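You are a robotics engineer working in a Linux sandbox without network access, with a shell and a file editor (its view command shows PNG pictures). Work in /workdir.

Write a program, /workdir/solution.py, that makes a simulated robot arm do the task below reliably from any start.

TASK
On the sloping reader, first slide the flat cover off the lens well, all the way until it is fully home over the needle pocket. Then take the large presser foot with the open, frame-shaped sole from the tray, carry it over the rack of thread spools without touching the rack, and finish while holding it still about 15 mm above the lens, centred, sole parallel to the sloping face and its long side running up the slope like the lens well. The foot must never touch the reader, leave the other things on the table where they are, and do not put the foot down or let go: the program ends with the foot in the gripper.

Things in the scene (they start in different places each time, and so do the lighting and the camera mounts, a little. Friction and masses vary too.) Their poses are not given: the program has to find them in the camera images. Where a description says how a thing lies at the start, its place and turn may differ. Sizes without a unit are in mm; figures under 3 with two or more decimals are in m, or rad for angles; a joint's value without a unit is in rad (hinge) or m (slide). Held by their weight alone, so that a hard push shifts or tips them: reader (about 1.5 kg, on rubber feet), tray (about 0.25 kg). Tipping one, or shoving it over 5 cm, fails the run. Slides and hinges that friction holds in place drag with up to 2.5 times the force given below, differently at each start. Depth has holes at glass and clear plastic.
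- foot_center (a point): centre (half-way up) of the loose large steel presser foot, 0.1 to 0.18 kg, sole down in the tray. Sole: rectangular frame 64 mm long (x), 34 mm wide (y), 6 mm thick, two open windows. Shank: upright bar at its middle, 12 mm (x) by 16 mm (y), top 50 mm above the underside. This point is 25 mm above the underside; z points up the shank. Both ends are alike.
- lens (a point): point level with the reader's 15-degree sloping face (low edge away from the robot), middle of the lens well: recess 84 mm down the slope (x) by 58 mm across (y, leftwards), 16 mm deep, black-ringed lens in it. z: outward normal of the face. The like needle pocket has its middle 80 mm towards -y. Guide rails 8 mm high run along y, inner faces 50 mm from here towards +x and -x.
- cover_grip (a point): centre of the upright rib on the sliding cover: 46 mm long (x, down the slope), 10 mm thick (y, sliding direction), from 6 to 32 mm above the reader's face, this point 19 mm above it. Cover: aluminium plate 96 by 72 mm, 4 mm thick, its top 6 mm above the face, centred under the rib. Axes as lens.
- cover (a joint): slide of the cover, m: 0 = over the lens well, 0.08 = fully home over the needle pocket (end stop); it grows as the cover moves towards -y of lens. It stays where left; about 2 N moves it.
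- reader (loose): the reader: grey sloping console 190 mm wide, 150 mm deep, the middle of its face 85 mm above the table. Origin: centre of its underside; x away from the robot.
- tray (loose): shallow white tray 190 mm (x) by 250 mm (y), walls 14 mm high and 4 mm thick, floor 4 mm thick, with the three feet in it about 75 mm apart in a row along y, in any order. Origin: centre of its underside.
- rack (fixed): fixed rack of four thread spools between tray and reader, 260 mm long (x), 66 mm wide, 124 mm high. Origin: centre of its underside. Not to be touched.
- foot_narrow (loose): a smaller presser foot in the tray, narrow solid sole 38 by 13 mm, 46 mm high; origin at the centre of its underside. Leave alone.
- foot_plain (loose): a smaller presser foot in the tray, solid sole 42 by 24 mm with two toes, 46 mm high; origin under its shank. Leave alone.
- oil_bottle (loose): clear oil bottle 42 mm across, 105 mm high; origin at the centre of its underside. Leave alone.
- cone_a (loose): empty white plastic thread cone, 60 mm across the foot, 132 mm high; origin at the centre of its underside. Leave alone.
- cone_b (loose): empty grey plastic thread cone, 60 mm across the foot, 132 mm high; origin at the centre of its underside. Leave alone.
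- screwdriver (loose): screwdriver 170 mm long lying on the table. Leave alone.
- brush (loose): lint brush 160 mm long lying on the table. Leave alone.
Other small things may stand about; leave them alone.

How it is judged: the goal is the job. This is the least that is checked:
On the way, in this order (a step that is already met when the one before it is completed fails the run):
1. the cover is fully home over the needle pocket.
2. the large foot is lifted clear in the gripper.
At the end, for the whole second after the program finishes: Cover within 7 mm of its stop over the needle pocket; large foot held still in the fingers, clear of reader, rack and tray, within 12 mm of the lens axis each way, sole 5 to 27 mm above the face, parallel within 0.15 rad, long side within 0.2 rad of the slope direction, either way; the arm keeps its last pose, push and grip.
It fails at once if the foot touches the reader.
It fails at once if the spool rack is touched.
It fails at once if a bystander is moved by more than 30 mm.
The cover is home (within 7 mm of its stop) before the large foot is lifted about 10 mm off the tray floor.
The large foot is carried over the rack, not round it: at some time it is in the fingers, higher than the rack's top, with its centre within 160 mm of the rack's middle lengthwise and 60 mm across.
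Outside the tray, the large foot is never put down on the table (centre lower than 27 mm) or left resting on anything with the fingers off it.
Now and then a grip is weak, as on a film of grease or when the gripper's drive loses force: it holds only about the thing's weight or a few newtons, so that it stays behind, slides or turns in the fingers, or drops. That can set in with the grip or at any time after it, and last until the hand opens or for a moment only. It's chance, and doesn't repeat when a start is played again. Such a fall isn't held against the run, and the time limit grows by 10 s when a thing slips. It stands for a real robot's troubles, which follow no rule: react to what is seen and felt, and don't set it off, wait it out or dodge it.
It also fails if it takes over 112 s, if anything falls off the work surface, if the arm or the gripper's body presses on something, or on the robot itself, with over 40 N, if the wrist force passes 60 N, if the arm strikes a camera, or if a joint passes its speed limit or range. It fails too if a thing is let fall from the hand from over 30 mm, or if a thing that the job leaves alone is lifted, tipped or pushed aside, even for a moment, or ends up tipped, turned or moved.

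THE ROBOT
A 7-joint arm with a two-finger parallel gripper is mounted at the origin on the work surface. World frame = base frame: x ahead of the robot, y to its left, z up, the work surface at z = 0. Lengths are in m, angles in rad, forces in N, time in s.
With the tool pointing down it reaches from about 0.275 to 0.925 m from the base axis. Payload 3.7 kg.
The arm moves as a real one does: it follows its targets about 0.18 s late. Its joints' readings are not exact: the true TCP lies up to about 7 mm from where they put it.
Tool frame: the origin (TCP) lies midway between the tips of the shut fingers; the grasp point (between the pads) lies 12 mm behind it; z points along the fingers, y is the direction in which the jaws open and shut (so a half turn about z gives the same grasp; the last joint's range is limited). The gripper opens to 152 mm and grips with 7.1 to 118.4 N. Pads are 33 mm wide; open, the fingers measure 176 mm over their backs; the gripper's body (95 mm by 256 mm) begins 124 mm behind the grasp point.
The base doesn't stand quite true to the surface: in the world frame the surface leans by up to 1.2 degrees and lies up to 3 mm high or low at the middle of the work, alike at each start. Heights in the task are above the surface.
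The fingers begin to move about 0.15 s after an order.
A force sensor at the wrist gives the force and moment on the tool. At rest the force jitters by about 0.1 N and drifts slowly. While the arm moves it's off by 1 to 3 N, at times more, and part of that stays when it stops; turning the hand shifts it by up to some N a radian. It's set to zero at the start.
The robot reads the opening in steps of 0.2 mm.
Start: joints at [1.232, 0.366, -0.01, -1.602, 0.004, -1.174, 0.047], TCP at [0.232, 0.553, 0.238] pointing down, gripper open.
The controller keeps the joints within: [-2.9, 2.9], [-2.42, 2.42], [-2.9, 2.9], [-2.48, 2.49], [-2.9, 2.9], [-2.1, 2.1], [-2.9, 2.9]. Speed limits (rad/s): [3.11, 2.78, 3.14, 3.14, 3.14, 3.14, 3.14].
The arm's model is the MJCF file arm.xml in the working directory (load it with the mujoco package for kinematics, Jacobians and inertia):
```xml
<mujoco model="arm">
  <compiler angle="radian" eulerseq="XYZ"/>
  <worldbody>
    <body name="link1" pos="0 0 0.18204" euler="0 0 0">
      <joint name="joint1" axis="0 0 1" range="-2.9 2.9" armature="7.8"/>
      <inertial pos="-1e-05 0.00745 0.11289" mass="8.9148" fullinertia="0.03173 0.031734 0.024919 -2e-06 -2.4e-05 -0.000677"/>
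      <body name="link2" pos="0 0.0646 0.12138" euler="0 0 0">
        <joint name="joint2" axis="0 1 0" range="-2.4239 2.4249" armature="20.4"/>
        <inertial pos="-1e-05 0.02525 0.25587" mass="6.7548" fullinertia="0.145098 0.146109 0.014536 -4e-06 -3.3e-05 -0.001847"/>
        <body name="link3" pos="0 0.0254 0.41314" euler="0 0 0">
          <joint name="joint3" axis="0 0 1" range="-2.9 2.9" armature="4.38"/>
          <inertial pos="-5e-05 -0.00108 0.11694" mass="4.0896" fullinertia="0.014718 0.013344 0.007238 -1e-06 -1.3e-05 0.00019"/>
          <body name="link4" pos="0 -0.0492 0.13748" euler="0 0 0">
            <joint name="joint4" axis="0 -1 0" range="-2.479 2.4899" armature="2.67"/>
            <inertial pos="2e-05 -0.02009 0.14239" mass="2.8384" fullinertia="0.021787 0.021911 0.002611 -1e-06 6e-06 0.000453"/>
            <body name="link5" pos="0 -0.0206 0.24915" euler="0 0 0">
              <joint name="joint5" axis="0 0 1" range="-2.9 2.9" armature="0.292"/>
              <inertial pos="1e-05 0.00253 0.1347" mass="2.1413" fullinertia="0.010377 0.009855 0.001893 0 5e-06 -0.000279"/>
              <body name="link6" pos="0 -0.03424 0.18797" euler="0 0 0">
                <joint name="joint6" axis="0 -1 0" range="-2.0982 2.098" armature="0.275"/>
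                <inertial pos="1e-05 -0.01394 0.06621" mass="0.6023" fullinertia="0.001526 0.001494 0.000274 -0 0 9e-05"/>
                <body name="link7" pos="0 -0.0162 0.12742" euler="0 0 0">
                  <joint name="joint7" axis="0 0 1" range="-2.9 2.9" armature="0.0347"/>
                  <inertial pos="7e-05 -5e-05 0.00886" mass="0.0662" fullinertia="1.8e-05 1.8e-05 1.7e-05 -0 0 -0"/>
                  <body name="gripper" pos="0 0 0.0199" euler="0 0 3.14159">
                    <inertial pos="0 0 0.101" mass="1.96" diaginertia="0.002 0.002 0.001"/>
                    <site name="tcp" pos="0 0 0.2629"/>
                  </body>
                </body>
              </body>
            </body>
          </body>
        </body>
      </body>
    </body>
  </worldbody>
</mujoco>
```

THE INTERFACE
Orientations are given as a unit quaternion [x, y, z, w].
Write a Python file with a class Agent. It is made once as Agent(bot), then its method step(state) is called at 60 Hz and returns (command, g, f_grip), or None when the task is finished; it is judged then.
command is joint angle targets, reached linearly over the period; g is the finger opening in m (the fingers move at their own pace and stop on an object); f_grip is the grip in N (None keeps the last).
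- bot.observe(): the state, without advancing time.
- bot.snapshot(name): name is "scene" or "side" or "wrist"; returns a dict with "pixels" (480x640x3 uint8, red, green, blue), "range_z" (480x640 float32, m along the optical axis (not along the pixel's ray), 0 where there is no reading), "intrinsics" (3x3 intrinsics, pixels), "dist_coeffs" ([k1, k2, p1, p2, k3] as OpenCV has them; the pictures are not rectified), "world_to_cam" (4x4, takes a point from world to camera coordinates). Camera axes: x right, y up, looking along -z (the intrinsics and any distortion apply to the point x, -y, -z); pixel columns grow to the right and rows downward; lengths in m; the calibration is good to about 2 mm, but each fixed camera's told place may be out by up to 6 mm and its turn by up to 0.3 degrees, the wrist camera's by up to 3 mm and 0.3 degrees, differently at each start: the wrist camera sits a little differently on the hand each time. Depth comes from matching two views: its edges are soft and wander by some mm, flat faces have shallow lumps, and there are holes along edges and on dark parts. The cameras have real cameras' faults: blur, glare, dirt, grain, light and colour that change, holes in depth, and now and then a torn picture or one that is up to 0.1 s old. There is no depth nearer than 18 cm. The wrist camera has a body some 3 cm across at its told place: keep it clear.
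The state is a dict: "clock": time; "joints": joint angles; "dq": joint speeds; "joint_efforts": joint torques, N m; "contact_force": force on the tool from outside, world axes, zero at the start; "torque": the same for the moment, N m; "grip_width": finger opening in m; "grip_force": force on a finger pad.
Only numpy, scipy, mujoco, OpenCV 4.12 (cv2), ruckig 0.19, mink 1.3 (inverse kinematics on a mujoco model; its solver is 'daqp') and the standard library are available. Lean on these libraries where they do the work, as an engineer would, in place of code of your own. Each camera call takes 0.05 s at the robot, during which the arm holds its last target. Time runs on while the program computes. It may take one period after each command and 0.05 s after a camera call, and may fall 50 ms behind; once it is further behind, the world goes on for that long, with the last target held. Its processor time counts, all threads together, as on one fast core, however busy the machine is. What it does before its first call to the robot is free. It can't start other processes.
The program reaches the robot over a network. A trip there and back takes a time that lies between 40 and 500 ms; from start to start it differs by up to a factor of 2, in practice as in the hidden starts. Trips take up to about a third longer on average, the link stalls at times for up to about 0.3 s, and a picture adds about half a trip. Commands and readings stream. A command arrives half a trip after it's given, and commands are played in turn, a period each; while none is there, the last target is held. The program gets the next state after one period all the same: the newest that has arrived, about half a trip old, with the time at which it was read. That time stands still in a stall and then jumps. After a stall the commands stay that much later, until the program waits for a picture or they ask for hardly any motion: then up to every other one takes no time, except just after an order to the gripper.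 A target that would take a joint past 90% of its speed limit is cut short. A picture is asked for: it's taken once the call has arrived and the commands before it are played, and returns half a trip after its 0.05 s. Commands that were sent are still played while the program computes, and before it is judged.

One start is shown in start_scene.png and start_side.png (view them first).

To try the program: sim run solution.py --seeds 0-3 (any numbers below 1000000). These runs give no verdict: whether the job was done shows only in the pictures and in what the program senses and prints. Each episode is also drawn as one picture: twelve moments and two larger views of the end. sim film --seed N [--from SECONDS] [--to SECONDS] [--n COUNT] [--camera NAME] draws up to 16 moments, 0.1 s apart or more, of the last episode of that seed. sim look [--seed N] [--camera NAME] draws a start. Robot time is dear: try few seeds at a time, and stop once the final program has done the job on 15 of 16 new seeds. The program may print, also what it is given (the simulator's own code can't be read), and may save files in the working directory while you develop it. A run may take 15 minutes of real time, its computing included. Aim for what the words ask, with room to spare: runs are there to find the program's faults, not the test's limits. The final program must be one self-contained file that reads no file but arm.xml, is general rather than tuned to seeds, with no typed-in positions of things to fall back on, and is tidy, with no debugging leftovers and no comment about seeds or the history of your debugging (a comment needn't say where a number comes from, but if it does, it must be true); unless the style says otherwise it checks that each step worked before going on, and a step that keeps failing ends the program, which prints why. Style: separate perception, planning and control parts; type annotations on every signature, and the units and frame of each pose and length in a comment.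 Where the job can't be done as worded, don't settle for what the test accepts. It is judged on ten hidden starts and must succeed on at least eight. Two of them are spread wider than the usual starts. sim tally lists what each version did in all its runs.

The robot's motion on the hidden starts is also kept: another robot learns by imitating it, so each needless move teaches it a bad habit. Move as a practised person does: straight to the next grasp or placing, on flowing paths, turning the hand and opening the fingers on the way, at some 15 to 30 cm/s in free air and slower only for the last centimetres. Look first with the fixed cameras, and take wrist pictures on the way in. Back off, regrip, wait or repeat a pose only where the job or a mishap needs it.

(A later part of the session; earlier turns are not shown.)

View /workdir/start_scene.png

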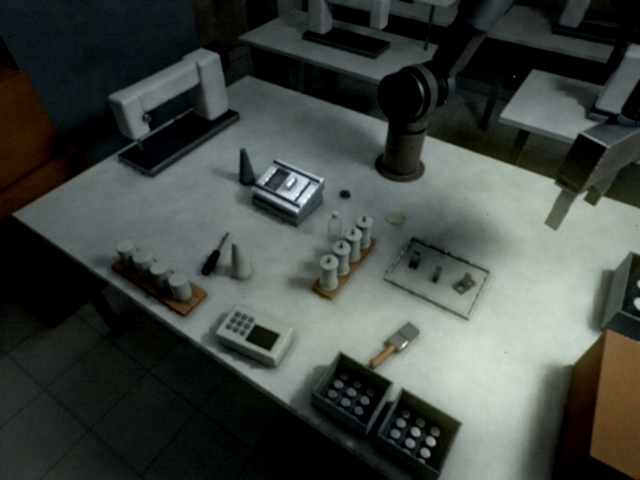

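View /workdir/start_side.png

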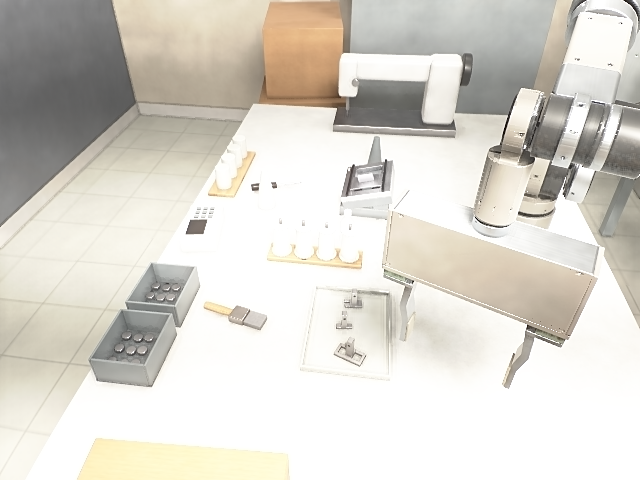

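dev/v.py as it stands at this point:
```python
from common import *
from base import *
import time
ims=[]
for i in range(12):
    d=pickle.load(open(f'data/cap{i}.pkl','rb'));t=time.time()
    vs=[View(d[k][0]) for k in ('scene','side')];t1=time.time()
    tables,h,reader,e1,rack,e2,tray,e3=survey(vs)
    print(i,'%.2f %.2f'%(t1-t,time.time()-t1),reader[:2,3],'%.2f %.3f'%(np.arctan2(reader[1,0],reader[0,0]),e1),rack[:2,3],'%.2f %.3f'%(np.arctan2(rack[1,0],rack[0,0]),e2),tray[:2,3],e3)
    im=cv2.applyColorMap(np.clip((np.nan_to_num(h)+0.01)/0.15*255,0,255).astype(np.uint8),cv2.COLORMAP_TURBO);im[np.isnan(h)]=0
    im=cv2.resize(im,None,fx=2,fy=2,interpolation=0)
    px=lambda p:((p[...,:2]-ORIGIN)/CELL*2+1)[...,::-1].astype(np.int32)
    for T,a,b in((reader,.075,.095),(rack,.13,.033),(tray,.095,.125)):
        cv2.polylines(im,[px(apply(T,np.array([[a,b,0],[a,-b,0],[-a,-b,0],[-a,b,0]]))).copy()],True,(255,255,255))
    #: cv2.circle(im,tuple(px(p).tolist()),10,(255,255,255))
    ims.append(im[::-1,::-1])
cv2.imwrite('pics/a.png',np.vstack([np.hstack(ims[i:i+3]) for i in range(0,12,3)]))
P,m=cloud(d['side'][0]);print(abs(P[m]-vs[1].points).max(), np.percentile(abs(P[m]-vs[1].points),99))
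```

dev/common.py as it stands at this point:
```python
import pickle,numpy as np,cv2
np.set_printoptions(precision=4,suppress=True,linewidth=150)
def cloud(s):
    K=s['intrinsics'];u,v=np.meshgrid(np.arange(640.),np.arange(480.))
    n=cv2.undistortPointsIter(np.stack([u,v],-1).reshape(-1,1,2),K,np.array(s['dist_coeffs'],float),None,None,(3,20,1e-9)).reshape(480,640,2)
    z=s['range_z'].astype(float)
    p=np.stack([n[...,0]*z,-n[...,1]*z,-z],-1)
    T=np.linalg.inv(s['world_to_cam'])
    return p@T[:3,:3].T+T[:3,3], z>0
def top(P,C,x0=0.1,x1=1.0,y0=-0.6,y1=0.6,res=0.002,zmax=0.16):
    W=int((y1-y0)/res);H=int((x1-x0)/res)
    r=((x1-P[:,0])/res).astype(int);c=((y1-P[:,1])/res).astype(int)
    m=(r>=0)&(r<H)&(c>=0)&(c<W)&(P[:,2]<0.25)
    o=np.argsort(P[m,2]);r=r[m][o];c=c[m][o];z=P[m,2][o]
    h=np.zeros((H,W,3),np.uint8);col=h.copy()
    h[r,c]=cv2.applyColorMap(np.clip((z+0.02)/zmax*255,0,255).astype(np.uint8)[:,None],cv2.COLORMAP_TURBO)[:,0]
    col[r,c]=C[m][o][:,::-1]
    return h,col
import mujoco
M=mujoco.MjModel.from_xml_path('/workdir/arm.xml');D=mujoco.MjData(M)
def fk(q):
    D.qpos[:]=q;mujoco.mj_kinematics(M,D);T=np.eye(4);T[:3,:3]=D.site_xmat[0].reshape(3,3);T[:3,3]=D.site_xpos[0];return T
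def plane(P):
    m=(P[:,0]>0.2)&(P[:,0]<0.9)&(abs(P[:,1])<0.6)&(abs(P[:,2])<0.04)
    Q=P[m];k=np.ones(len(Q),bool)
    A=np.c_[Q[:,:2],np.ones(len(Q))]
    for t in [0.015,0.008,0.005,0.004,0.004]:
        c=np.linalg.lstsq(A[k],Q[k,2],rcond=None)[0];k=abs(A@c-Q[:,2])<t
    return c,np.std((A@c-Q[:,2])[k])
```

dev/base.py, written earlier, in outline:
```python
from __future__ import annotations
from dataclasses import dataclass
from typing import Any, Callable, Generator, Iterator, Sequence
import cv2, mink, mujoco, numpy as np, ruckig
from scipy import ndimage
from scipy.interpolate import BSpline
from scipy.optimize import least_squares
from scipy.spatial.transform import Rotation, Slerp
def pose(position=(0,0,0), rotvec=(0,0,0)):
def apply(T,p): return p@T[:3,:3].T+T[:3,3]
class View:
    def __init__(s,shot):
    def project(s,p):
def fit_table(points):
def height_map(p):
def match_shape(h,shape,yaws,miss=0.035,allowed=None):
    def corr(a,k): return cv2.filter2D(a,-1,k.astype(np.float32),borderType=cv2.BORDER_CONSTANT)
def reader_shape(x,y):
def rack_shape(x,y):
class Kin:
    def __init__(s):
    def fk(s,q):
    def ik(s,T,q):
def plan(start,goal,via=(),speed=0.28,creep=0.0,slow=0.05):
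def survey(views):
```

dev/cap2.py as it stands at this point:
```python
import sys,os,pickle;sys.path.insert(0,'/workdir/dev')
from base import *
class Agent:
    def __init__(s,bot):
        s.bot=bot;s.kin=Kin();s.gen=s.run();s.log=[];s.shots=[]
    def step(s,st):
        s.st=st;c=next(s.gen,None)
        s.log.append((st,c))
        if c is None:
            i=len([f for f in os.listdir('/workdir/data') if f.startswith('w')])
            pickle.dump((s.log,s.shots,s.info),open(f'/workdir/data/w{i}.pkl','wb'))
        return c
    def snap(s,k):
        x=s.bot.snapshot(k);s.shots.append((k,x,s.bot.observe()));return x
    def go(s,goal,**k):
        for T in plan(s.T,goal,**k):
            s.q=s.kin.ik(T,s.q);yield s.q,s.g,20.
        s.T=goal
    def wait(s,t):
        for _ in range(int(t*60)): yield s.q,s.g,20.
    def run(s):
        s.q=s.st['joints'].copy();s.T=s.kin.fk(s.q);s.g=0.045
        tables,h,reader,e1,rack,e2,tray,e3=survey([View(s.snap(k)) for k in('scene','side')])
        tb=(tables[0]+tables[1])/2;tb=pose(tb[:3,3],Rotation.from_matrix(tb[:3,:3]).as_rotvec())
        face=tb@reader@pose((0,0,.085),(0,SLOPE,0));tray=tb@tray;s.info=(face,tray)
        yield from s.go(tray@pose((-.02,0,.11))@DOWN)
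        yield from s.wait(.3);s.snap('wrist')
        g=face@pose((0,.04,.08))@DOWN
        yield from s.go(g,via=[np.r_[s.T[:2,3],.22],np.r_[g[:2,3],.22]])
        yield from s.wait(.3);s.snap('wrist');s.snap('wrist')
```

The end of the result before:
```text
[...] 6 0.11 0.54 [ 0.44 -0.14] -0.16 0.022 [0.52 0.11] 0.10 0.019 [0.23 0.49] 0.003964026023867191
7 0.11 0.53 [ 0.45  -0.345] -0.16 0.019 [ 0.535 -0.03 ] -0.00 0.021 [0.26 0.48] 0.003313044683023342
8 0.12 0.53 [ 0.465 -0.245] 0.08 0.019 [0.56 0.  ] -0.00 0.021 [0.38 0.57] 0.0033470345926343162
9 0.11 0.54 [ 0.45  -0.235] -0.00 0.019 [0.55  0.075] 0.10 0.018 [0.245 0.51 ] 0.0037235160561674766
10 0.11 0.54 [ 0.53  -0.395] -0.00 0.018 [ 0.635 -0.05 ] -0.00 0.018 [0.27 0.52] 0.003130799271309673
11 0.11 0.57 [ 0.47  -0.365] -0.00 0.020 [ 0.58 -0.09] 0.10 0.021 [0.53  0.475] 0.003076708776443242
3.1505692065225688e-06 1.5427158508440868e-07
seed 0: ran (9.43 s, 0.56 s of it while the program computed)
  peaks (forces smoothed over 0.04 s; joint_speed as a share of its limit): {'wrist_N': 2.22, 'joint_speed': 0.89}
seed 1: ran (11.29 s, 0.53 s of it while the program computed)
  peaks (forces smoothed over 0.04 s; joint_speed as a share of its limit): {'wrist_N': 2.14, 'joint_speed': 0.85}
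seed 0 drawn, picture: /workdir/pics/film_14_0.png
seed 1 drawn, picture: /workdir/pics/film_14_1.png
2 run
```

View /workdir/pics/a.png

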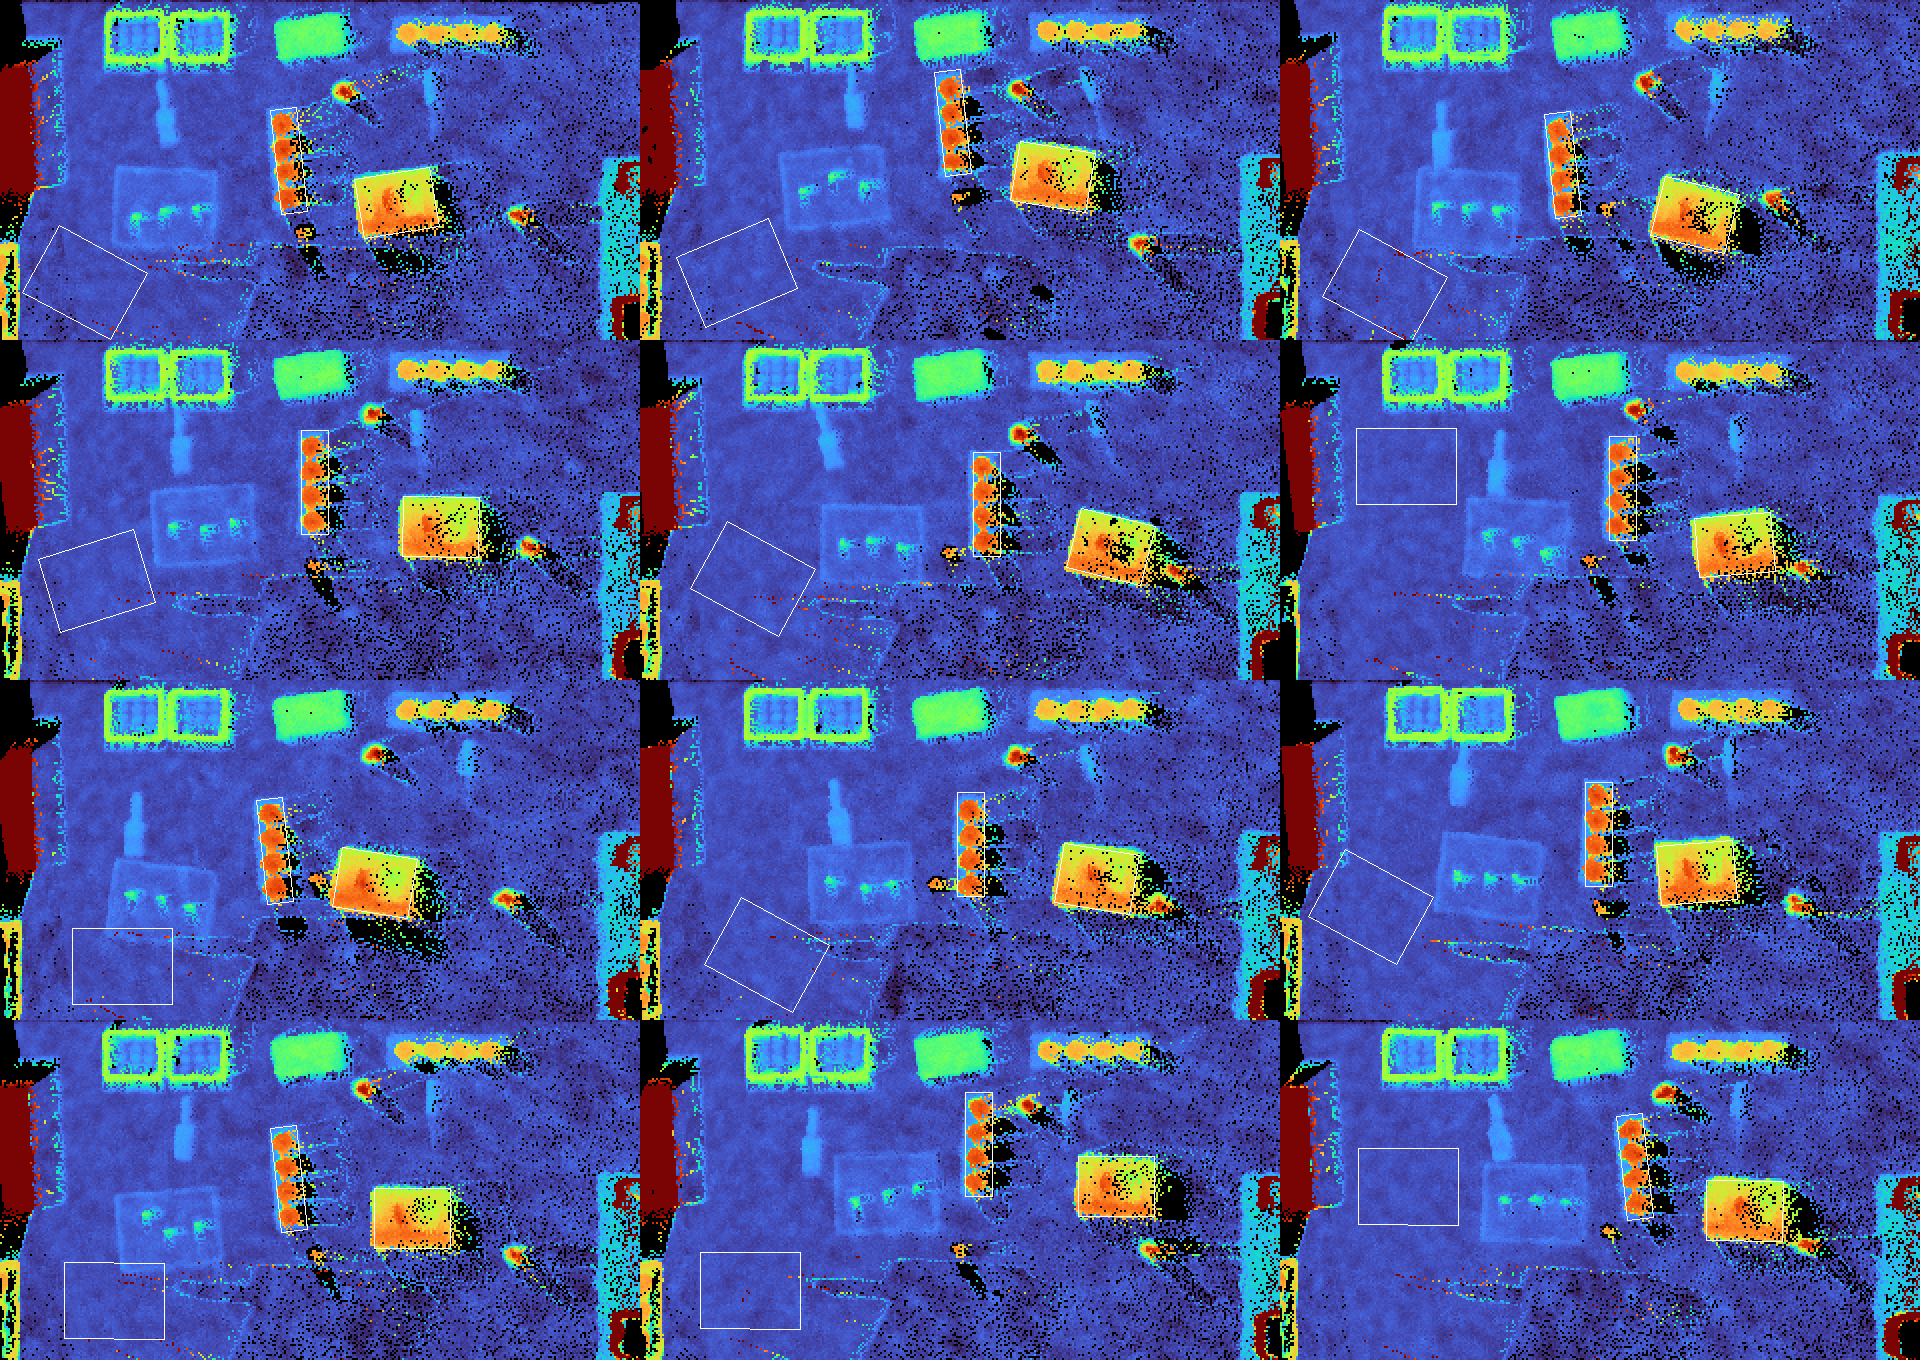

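```bash
cd /workdir; python - <<'E'
s=open('dev/base.py').read()
s=s[:s.index("    tray,e3=")]+'''    p=np.vstack([apply(inv(t),v.points) for t,v in zip(tables,views)])
    ij=np.floor((p[:,:2]-ORIGIN)/CELL+.5).astype(int)
    ok=(ij>=0).all(1)&(ij<SHAPE).all(1)&(p[:,2]>-0.02)&(p[:,2]<0.2)
    k=np.ravel_multi_index(ij[ok].T,SHAPE);n=np.bincount(k,minlength=h.size)
    m=(np.bincount(k,np.minimum(p[ok,2],0.012),h.size)/np.maximum(n,1)).reshape(SHAPE).astype(np.float32)
    g=np.arange(-32,33)*CELL;X,Y=np.meshgrid(g,g,indexing='ij');best=(-1,)
    for yaw in np.arange(-0.5,0.51,0.1):
        c,s=np.cos(yaw),np.sin(yaw);t=tray_shape(c*X+s*Y,-s*X+c*Y).astype(np.float32)[4:-4]
        r=cv2.matchTemplate(m,t,cv2.TM_CCOEFF_NORMED);i=np.unravel_index(r.argmax(),r.shape)
        if r[i]>best[0]: best=(r[i],ORIGIN+CELL*(np.array(i)+(28,32)),yaw)
    return tables,m*8,reader,e1,rack,e2,pose((*best[1],0),(0,0,best[2])),best[0]
def tray_shape(x,y):
    d=np.maximum(abs(x)-0.093,abs(y)-0.123)
    return 0.004*(d<0)+0.004*np.exp(-(d/0.006)**2)+0.002*((abs(x)<0.04)&(abs(y)<0.09))
'''
open('dev/base.py','w').write(s)
E
python dev/v.py
cat > dev/v2.py <<'E'
from common import *
rows=[]
for i in range(2):
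    log,shots,info=pickle.load(open(f'data/w{i}.pkl','rb'))
    s=shots[-1][1];P,m=cloud(s);F=np.linalg.inv(info[0]);P=P@F[:3,:3].T+F[:3,3]
    h=cv2.applyColorMap(np.clip((P[...,2]+0.025)/0.06*255,0,255).astype(np.uint8),cv2.COLORMAP_TURBO);h[~m]=0
    rows.append(np.hstack([cv2.resize(a[110:360,200:540],None,fx=2.8,fy=2.8,interpolation=cv2.INTER_CUBIC) for a in (s['pixels'][:,:,::-1],h)]))
    for k,x,st in shots[2:]:
        print(st['clock'],(np.linalg.inv(fk(st['joints']))@np.linalg.inv(x['world_to_cam']))[:3,3],st['contact_force'])
    print('err',fk(st['joints'])[:3,3]-fk(log[-2][1][0])[:3,3],st['joints']-log[-2][1][0],st['joints'])
cv2.imwrite('pics/b.png',np.vstack(rows))
E
python dev/v2.py
```

View /workdir/pics/a.png

View /workdir/pics/b.png

```text
0 0.13 0.53 [ 0.44  -0.195] 0.16 0.018 [0.545 0.075] 0.10 0.020 [0.425 0.385] 0.7532596
1 0.12 0.64 [ 0.505 -0.235] -0.16 0.018 [0.64  0.015] 0.10 0.018 [0.475 0.31 ] 0.7640309
2 0.15 0.58 [ 0.41 -0.24] -0.24 0.020 [0.535 0.09 ] 0.10 0.019 [0.42 0.33] 0.62048495
3 0.12 0.49 [ 0.48  -0.305] -0.00 0.019 [0.59 0.01] -0.00 0.018 [0.48  0.285] 0.73868036
4 0.12 0.64 [ 0.43 -0.38] -0.24 0.021 [ 0.535 -0.07 ] -0.00 0.021 [0.435 0.215] 0.65904075
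5 0.14 0.53 [ 0.435 -0.34 ] 0.08 0.022 [ 0.575 -0.06 ] -0.00 0.020 [0.45  0.205] 0.684181
6 0.12 0.51 [ 0.44 -0.14] -0.16 0.022 [0.52 0.11] 0.10 0.019 [0.39 0.39] 0.69062006
7 0.13 0.52 [ 0.45  -0.345] -0.16 0.019 [ 0.535 -0.03 ] -0.00 0.021 [0.435 0.245] 0.62803304
8 0.14 0.60 [ 0.465 -0.245] 0.08 0.019 [0.56 0.  ] -0.00 0.021 [0.455 0.275] 0.7265092
9 0.14 0.53 [ 0.45  -0.235] -0.00 0.019 [0.55  0.075] 0.10 0.018 [0.425 0.375] 0.76492953
10 0.15 0.62 [ 0.53  -0.395] -0.00 0.018 [ 0.635 -0.05 ] -0.00 0.018 [0.515 0.18 ] 0.6898069
11 0.14 0.56 [ 0.47  -0.365] -0.00 0.020 [ 0.58 -0.09] 0.10 0.021 [0.485 0.16 ] 0.6331775
3.1505692065225688e-06 1.5427158508440868e-07
3.2833 [ 0.0767  0.0048 -0.245 ] [ 0.519  -0.8955 -0.0542]
7.5333 [ 0.0739  0.005  -0.2427] [ 0.663  -0.3111 -0.4025]
7.9917 [ 0.0747  0.0054 -0.2428] [ 0.641  -0.4044 -0.4251]
err [-0.  0.  0.] [ 0.     -0.0001 -0.     -0.      0.0001 -0.0001  0.    ] [-0.2167  0.4377 -0.     -1.752  -0.0625 -1.2212 -0.2703]
4.025 [ 0.0746  0.0042 -0.2455] [-0.9487  0.2365 -0.1333]
9.0 [ 0.0733  0.005  -0.243 ] [-0.6041  0.121   0.0369]
9.775 [ 0.0751  0.0046 -0.2429] [-0.5675  0.2687  0.4071]
err [-0.0003 -0.0003 -0.    ] [-0.0008  0.      0.0001 -0.      0.     -0.0001  0.    ] [-0.5544  0.5885  0.0001 -1.5037 -0.072  -1.3175 -0.2882]
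```

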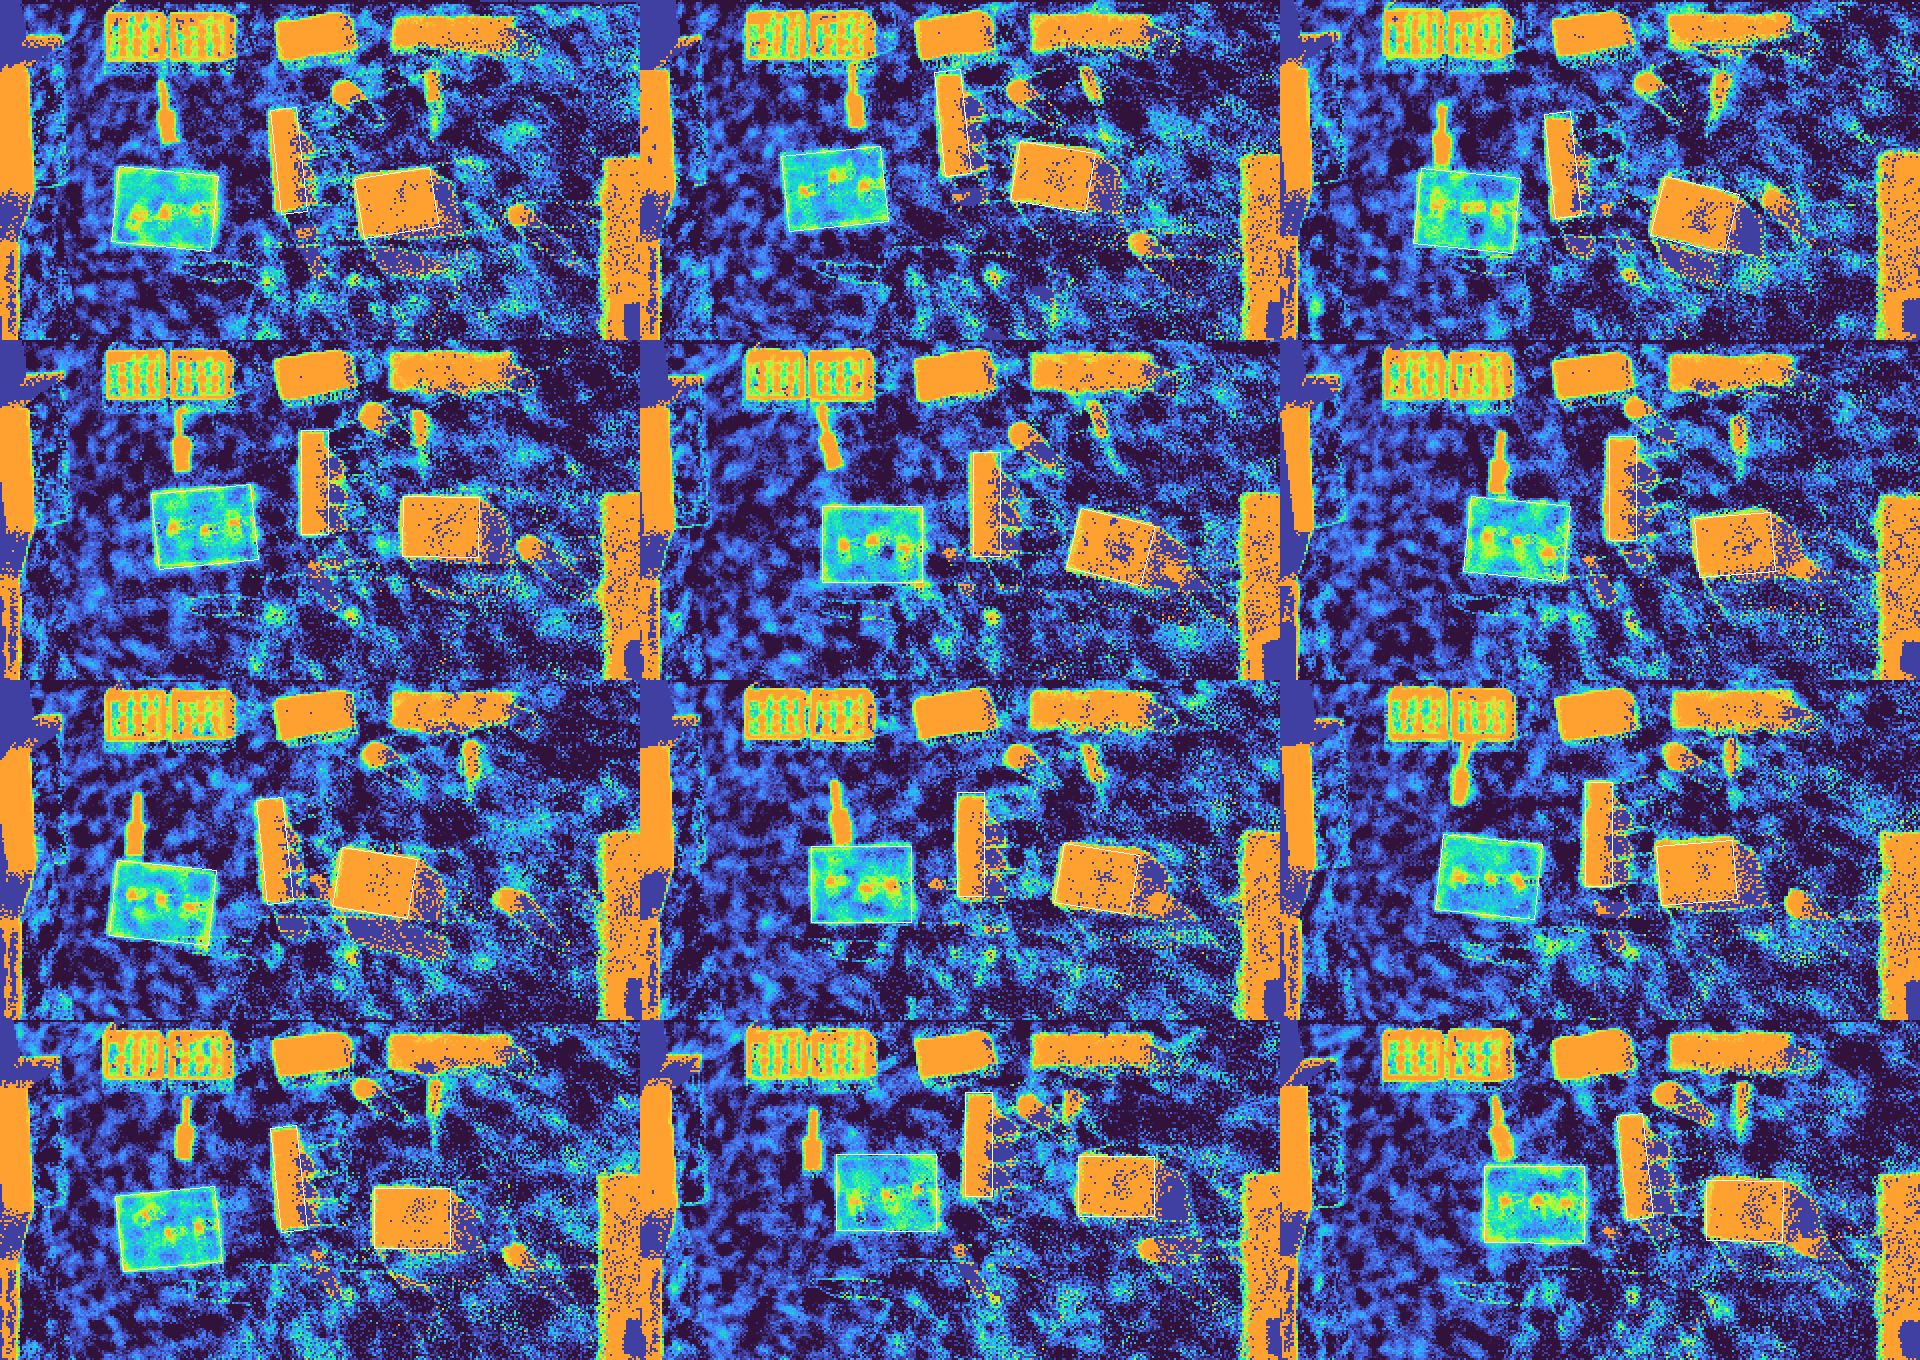

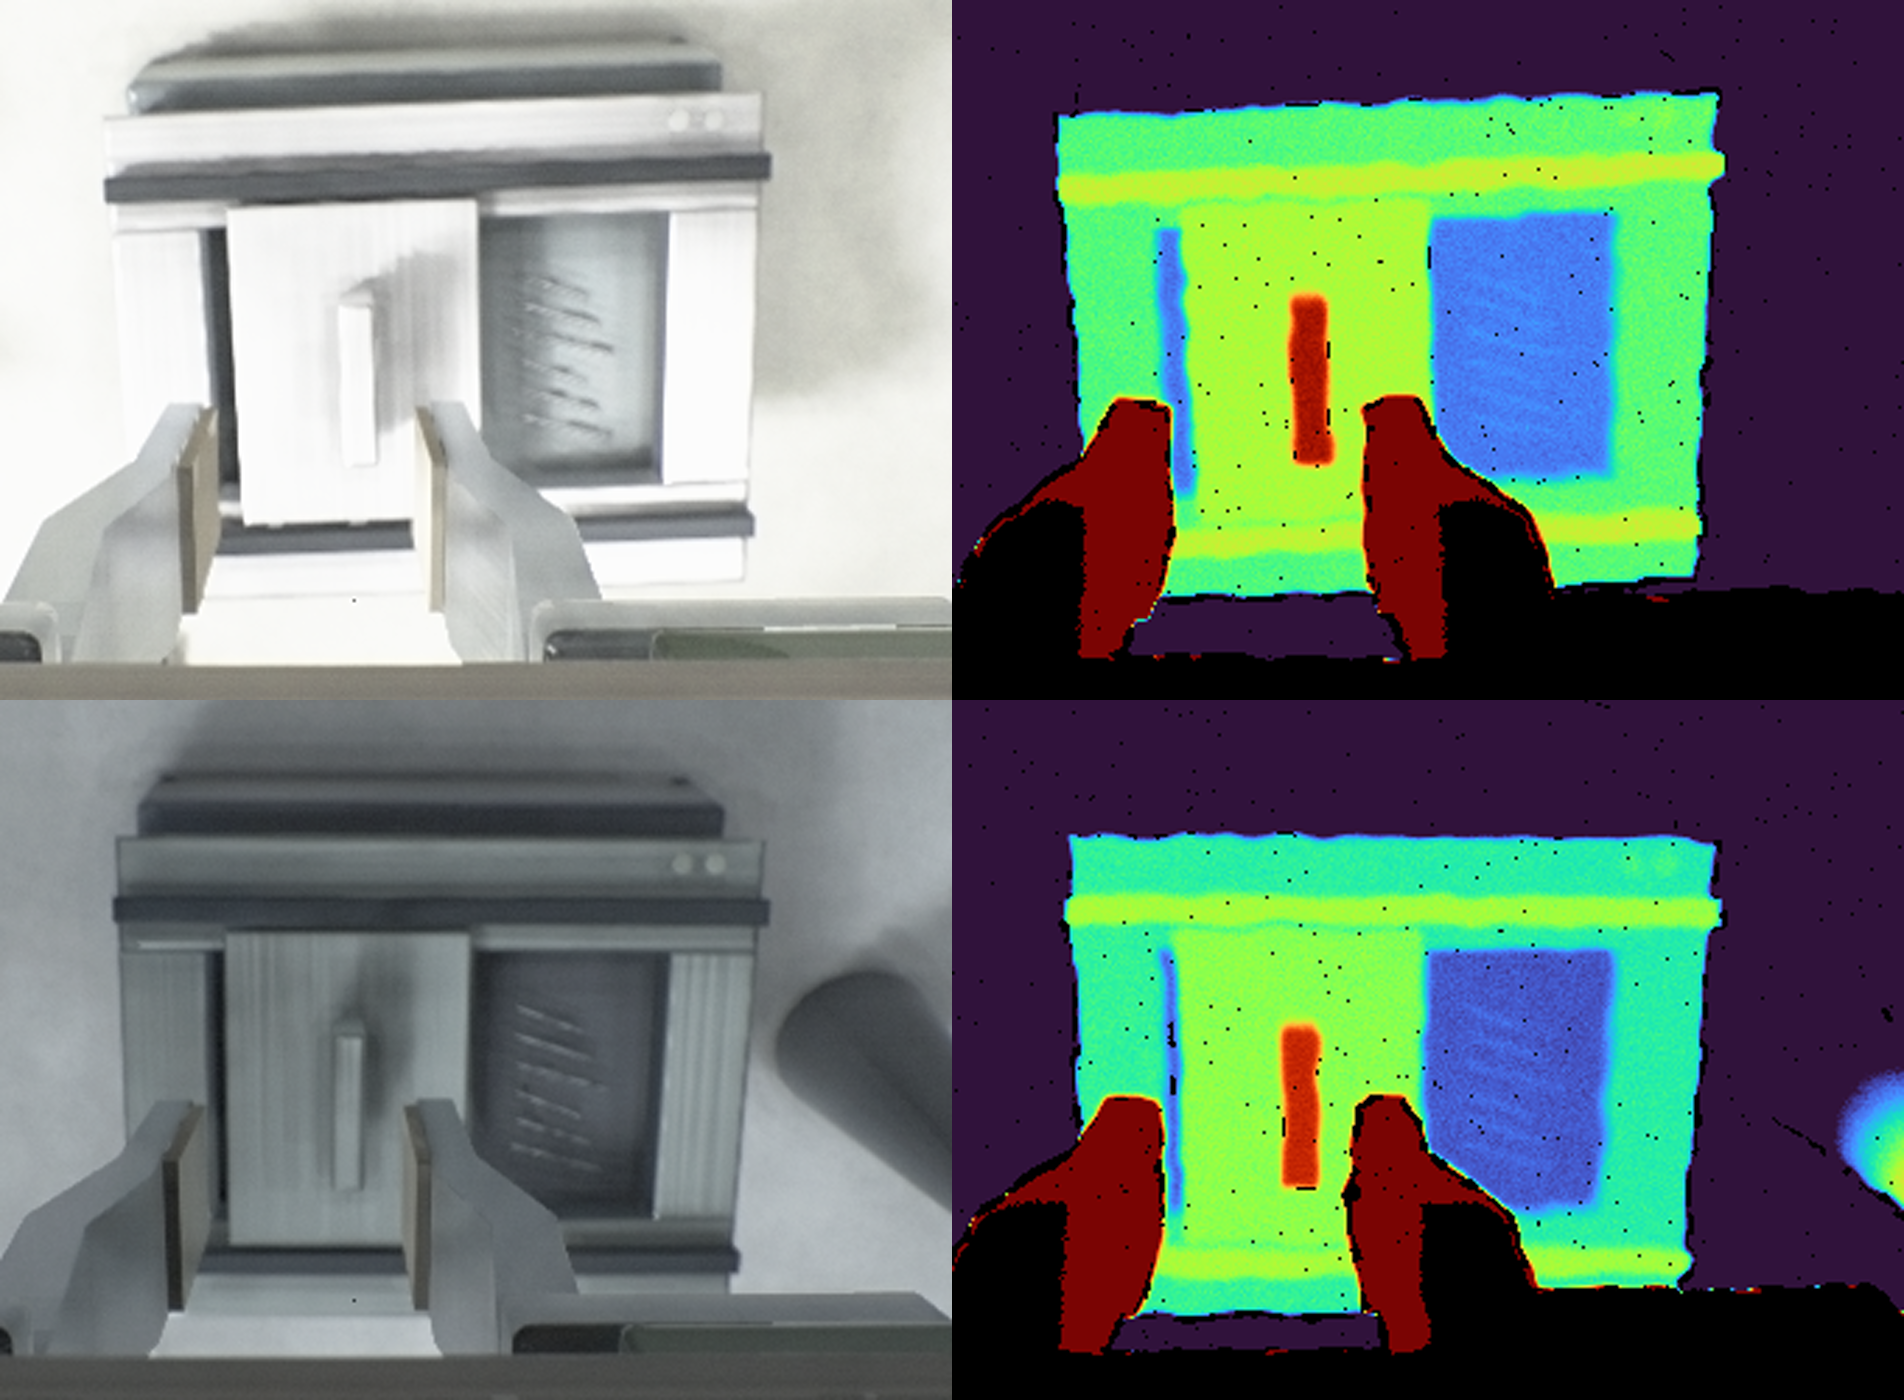

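```bash
cd /workdir; cat >> dev/base.py <<'E'

def face_height(x,y,cover,soft):
    def box(dx,hx,dy,hy): return np.clip(0.5+np.minimum(hx-abs(dx),hy-abs(dy))/soft,0,1)
    z=-0.016*(box(x,0.042,y,0.029)+box(x,0.042,y+0.08,0.029))+0.008*box(abs(x)-0.054,0.004,y,1)
    z+=(0.006-z)*box(x,0.048,y+cover,0.036)+0.026*box(x,0.023,y+cover,0.005)
    return z+(-0.02-z)*(1-box(x,0.075,y+0.04,0.095))
def fit_reader(points,eye,lens,cover=None):
    p=apply(inv(lens),points);e=apply(inv(lens),eye)
    low=p[:,2]<0;p[low,:2]+=(e[:2]-p[low,:2])*(-p[low,2]/(e[2]-p[low,2]))[:,None]
    p=p[(abs(p[:,0])<0.095)&(abs(p[:,1]+0.04)<0.115)&(p[:,2]<0.045)];p=p[::max(1,len(p)//5000)]
    p[:,2]=np.maximum(p[:,2],-0.02)
    if cover is None:
        rib=p[(abs(p[:,0])<0.025)&(abs(p[:,1]+0.04)<0.06)&(p[:,2]>0.02)];cover=-np.median(rib[:,1])
    def res(v,soft):
        q=apply(inv(pose(v[:3],v[3:6])),p);return np.maximum(q[:,2],-0.02)-face_height(q[:,0],q[:,1],v[6],soft)
    v=np.r_[np.zeros(6),cover]
    for soft,sc in((0.012,0.004),(0.004,0.0015)):
        r=least_squares(res,v,args=(soft,),loss='soft_l1',f_scale=sc,x_scale=[1,1,1,12,12,12,1],max_nfev=10,ftol=1e-3);v=r.x
    return lens@pose(v[:3],v[3:6]),v[6],np.mean(abs(r.fun)<0.003),(apply(inv(pose(v[:3],v[3:6])),p),r.fun,v)
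E
cat > dev/v2.py <<'E'
from common import *
from base import *
import time
rows=[]
for i in range(2):
    log,shots,info=pickle.load(open(f'data/w{i}.pkl','rb'))
    for k,s,st in shots[3:]:
        v=View(s);T=fk(st['joints']);q=apply(inv(T),v.points);t=time.time()
        L,c,f,(p,r,x)=fit_reader(v.points[q[:,2]>0.02],inv(v.to_cam)[:3,3],info[0]@pose((0,.04,0)))
        print(x,f,time.time()-t)
        im=np.zeros((440,520,3),np.uint8);col=cv2.applyColorMap(np.clip(r/0.005*127+128,0,255).astype(np.uint8),cv2.COLORMAP_TURBO)[:,0]
        for a,b in zip(p,col): cv2.circle(im,(int(260-(a[1]+.04)*2000),int(220-a[0]*2000)),3,b.tolist(),-1)
        rows.append(im)
    print([(round(s['clock'],2),(1000*(fk(s['joints'])[:3,3]-fk(log[-2][1][0])[:3,3])).round(1).tolist()) for s,c in log[-30::4]], [(s['clock'],(1000*(fk(s['joints'])[:3,3]-fk(log[-2][1][0])[:3,3])).round(1).tolist()) for k,x,s in shots[-2:]])
cv2.imwrite('pics/b.png',np.hstack(rows))
E
python dev/v2.py
```

View /workdir/pics/b.png

```text
[ 0.0056  0.0051  0.0001 -0.0049  0.0011  0.0375  0.0159] 0.9230913173652695 0.07547163963317871
[ 0.0056  0.0052  0.0001 -0.0045  0.0013  0.0364  0.0158] 0.9273140261215219 0.07410287857055664
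[(6.53, [-42.2, 122.5, 37.5]), (6.61, [-34.9, 100.8, 35.0]), (6.67, [-29.1, 83.4, 32.5]), (6.73, [-24.1, 68.5, 29.9]), (6.8, [-18.9, 52.3, 26.4]), (6.88, [-14.4, 34.7, 21.6]), (6.95, [-12.1, 23.0, 17.5]), (6.96, [-11.7, 21.7, 17.0])] [(7.5333, [-0.2, 0.8, 0.5]), (7.9917, [-0.0, 0.0, 0.0])]
[-0.0019  0.0067 -0.002  -0.0012 -0.0059 -0.0051  0.014 ] 0.912 0.09234285354614258
[-0.002   0.0066 -0.0021 -0.0013 -0.0072 -0.0037  0.0142] 0.9066539923954373 0.08375024795532227
[(7.72, [-49.4, 175.3, 42.5]), (7.79, [-44.4, 157.5, 41.1]), (7.86, [-39.3, 139.7, 39.6]), (7.96, [-31.7, 112.9, 36.7]), (8.03, [-26.6, 95.1, 34.4]), (8.09, [-21.6, 77.5, 31.7]), (8.16, [-16.8, 60.4, 28.4]), (8.22, [-12.6, 44.6, 24.4])] [(9.0, [-0.0, 0.8, 0.5]), (9.775, [-0.3, -0.3, -0.0])]
```

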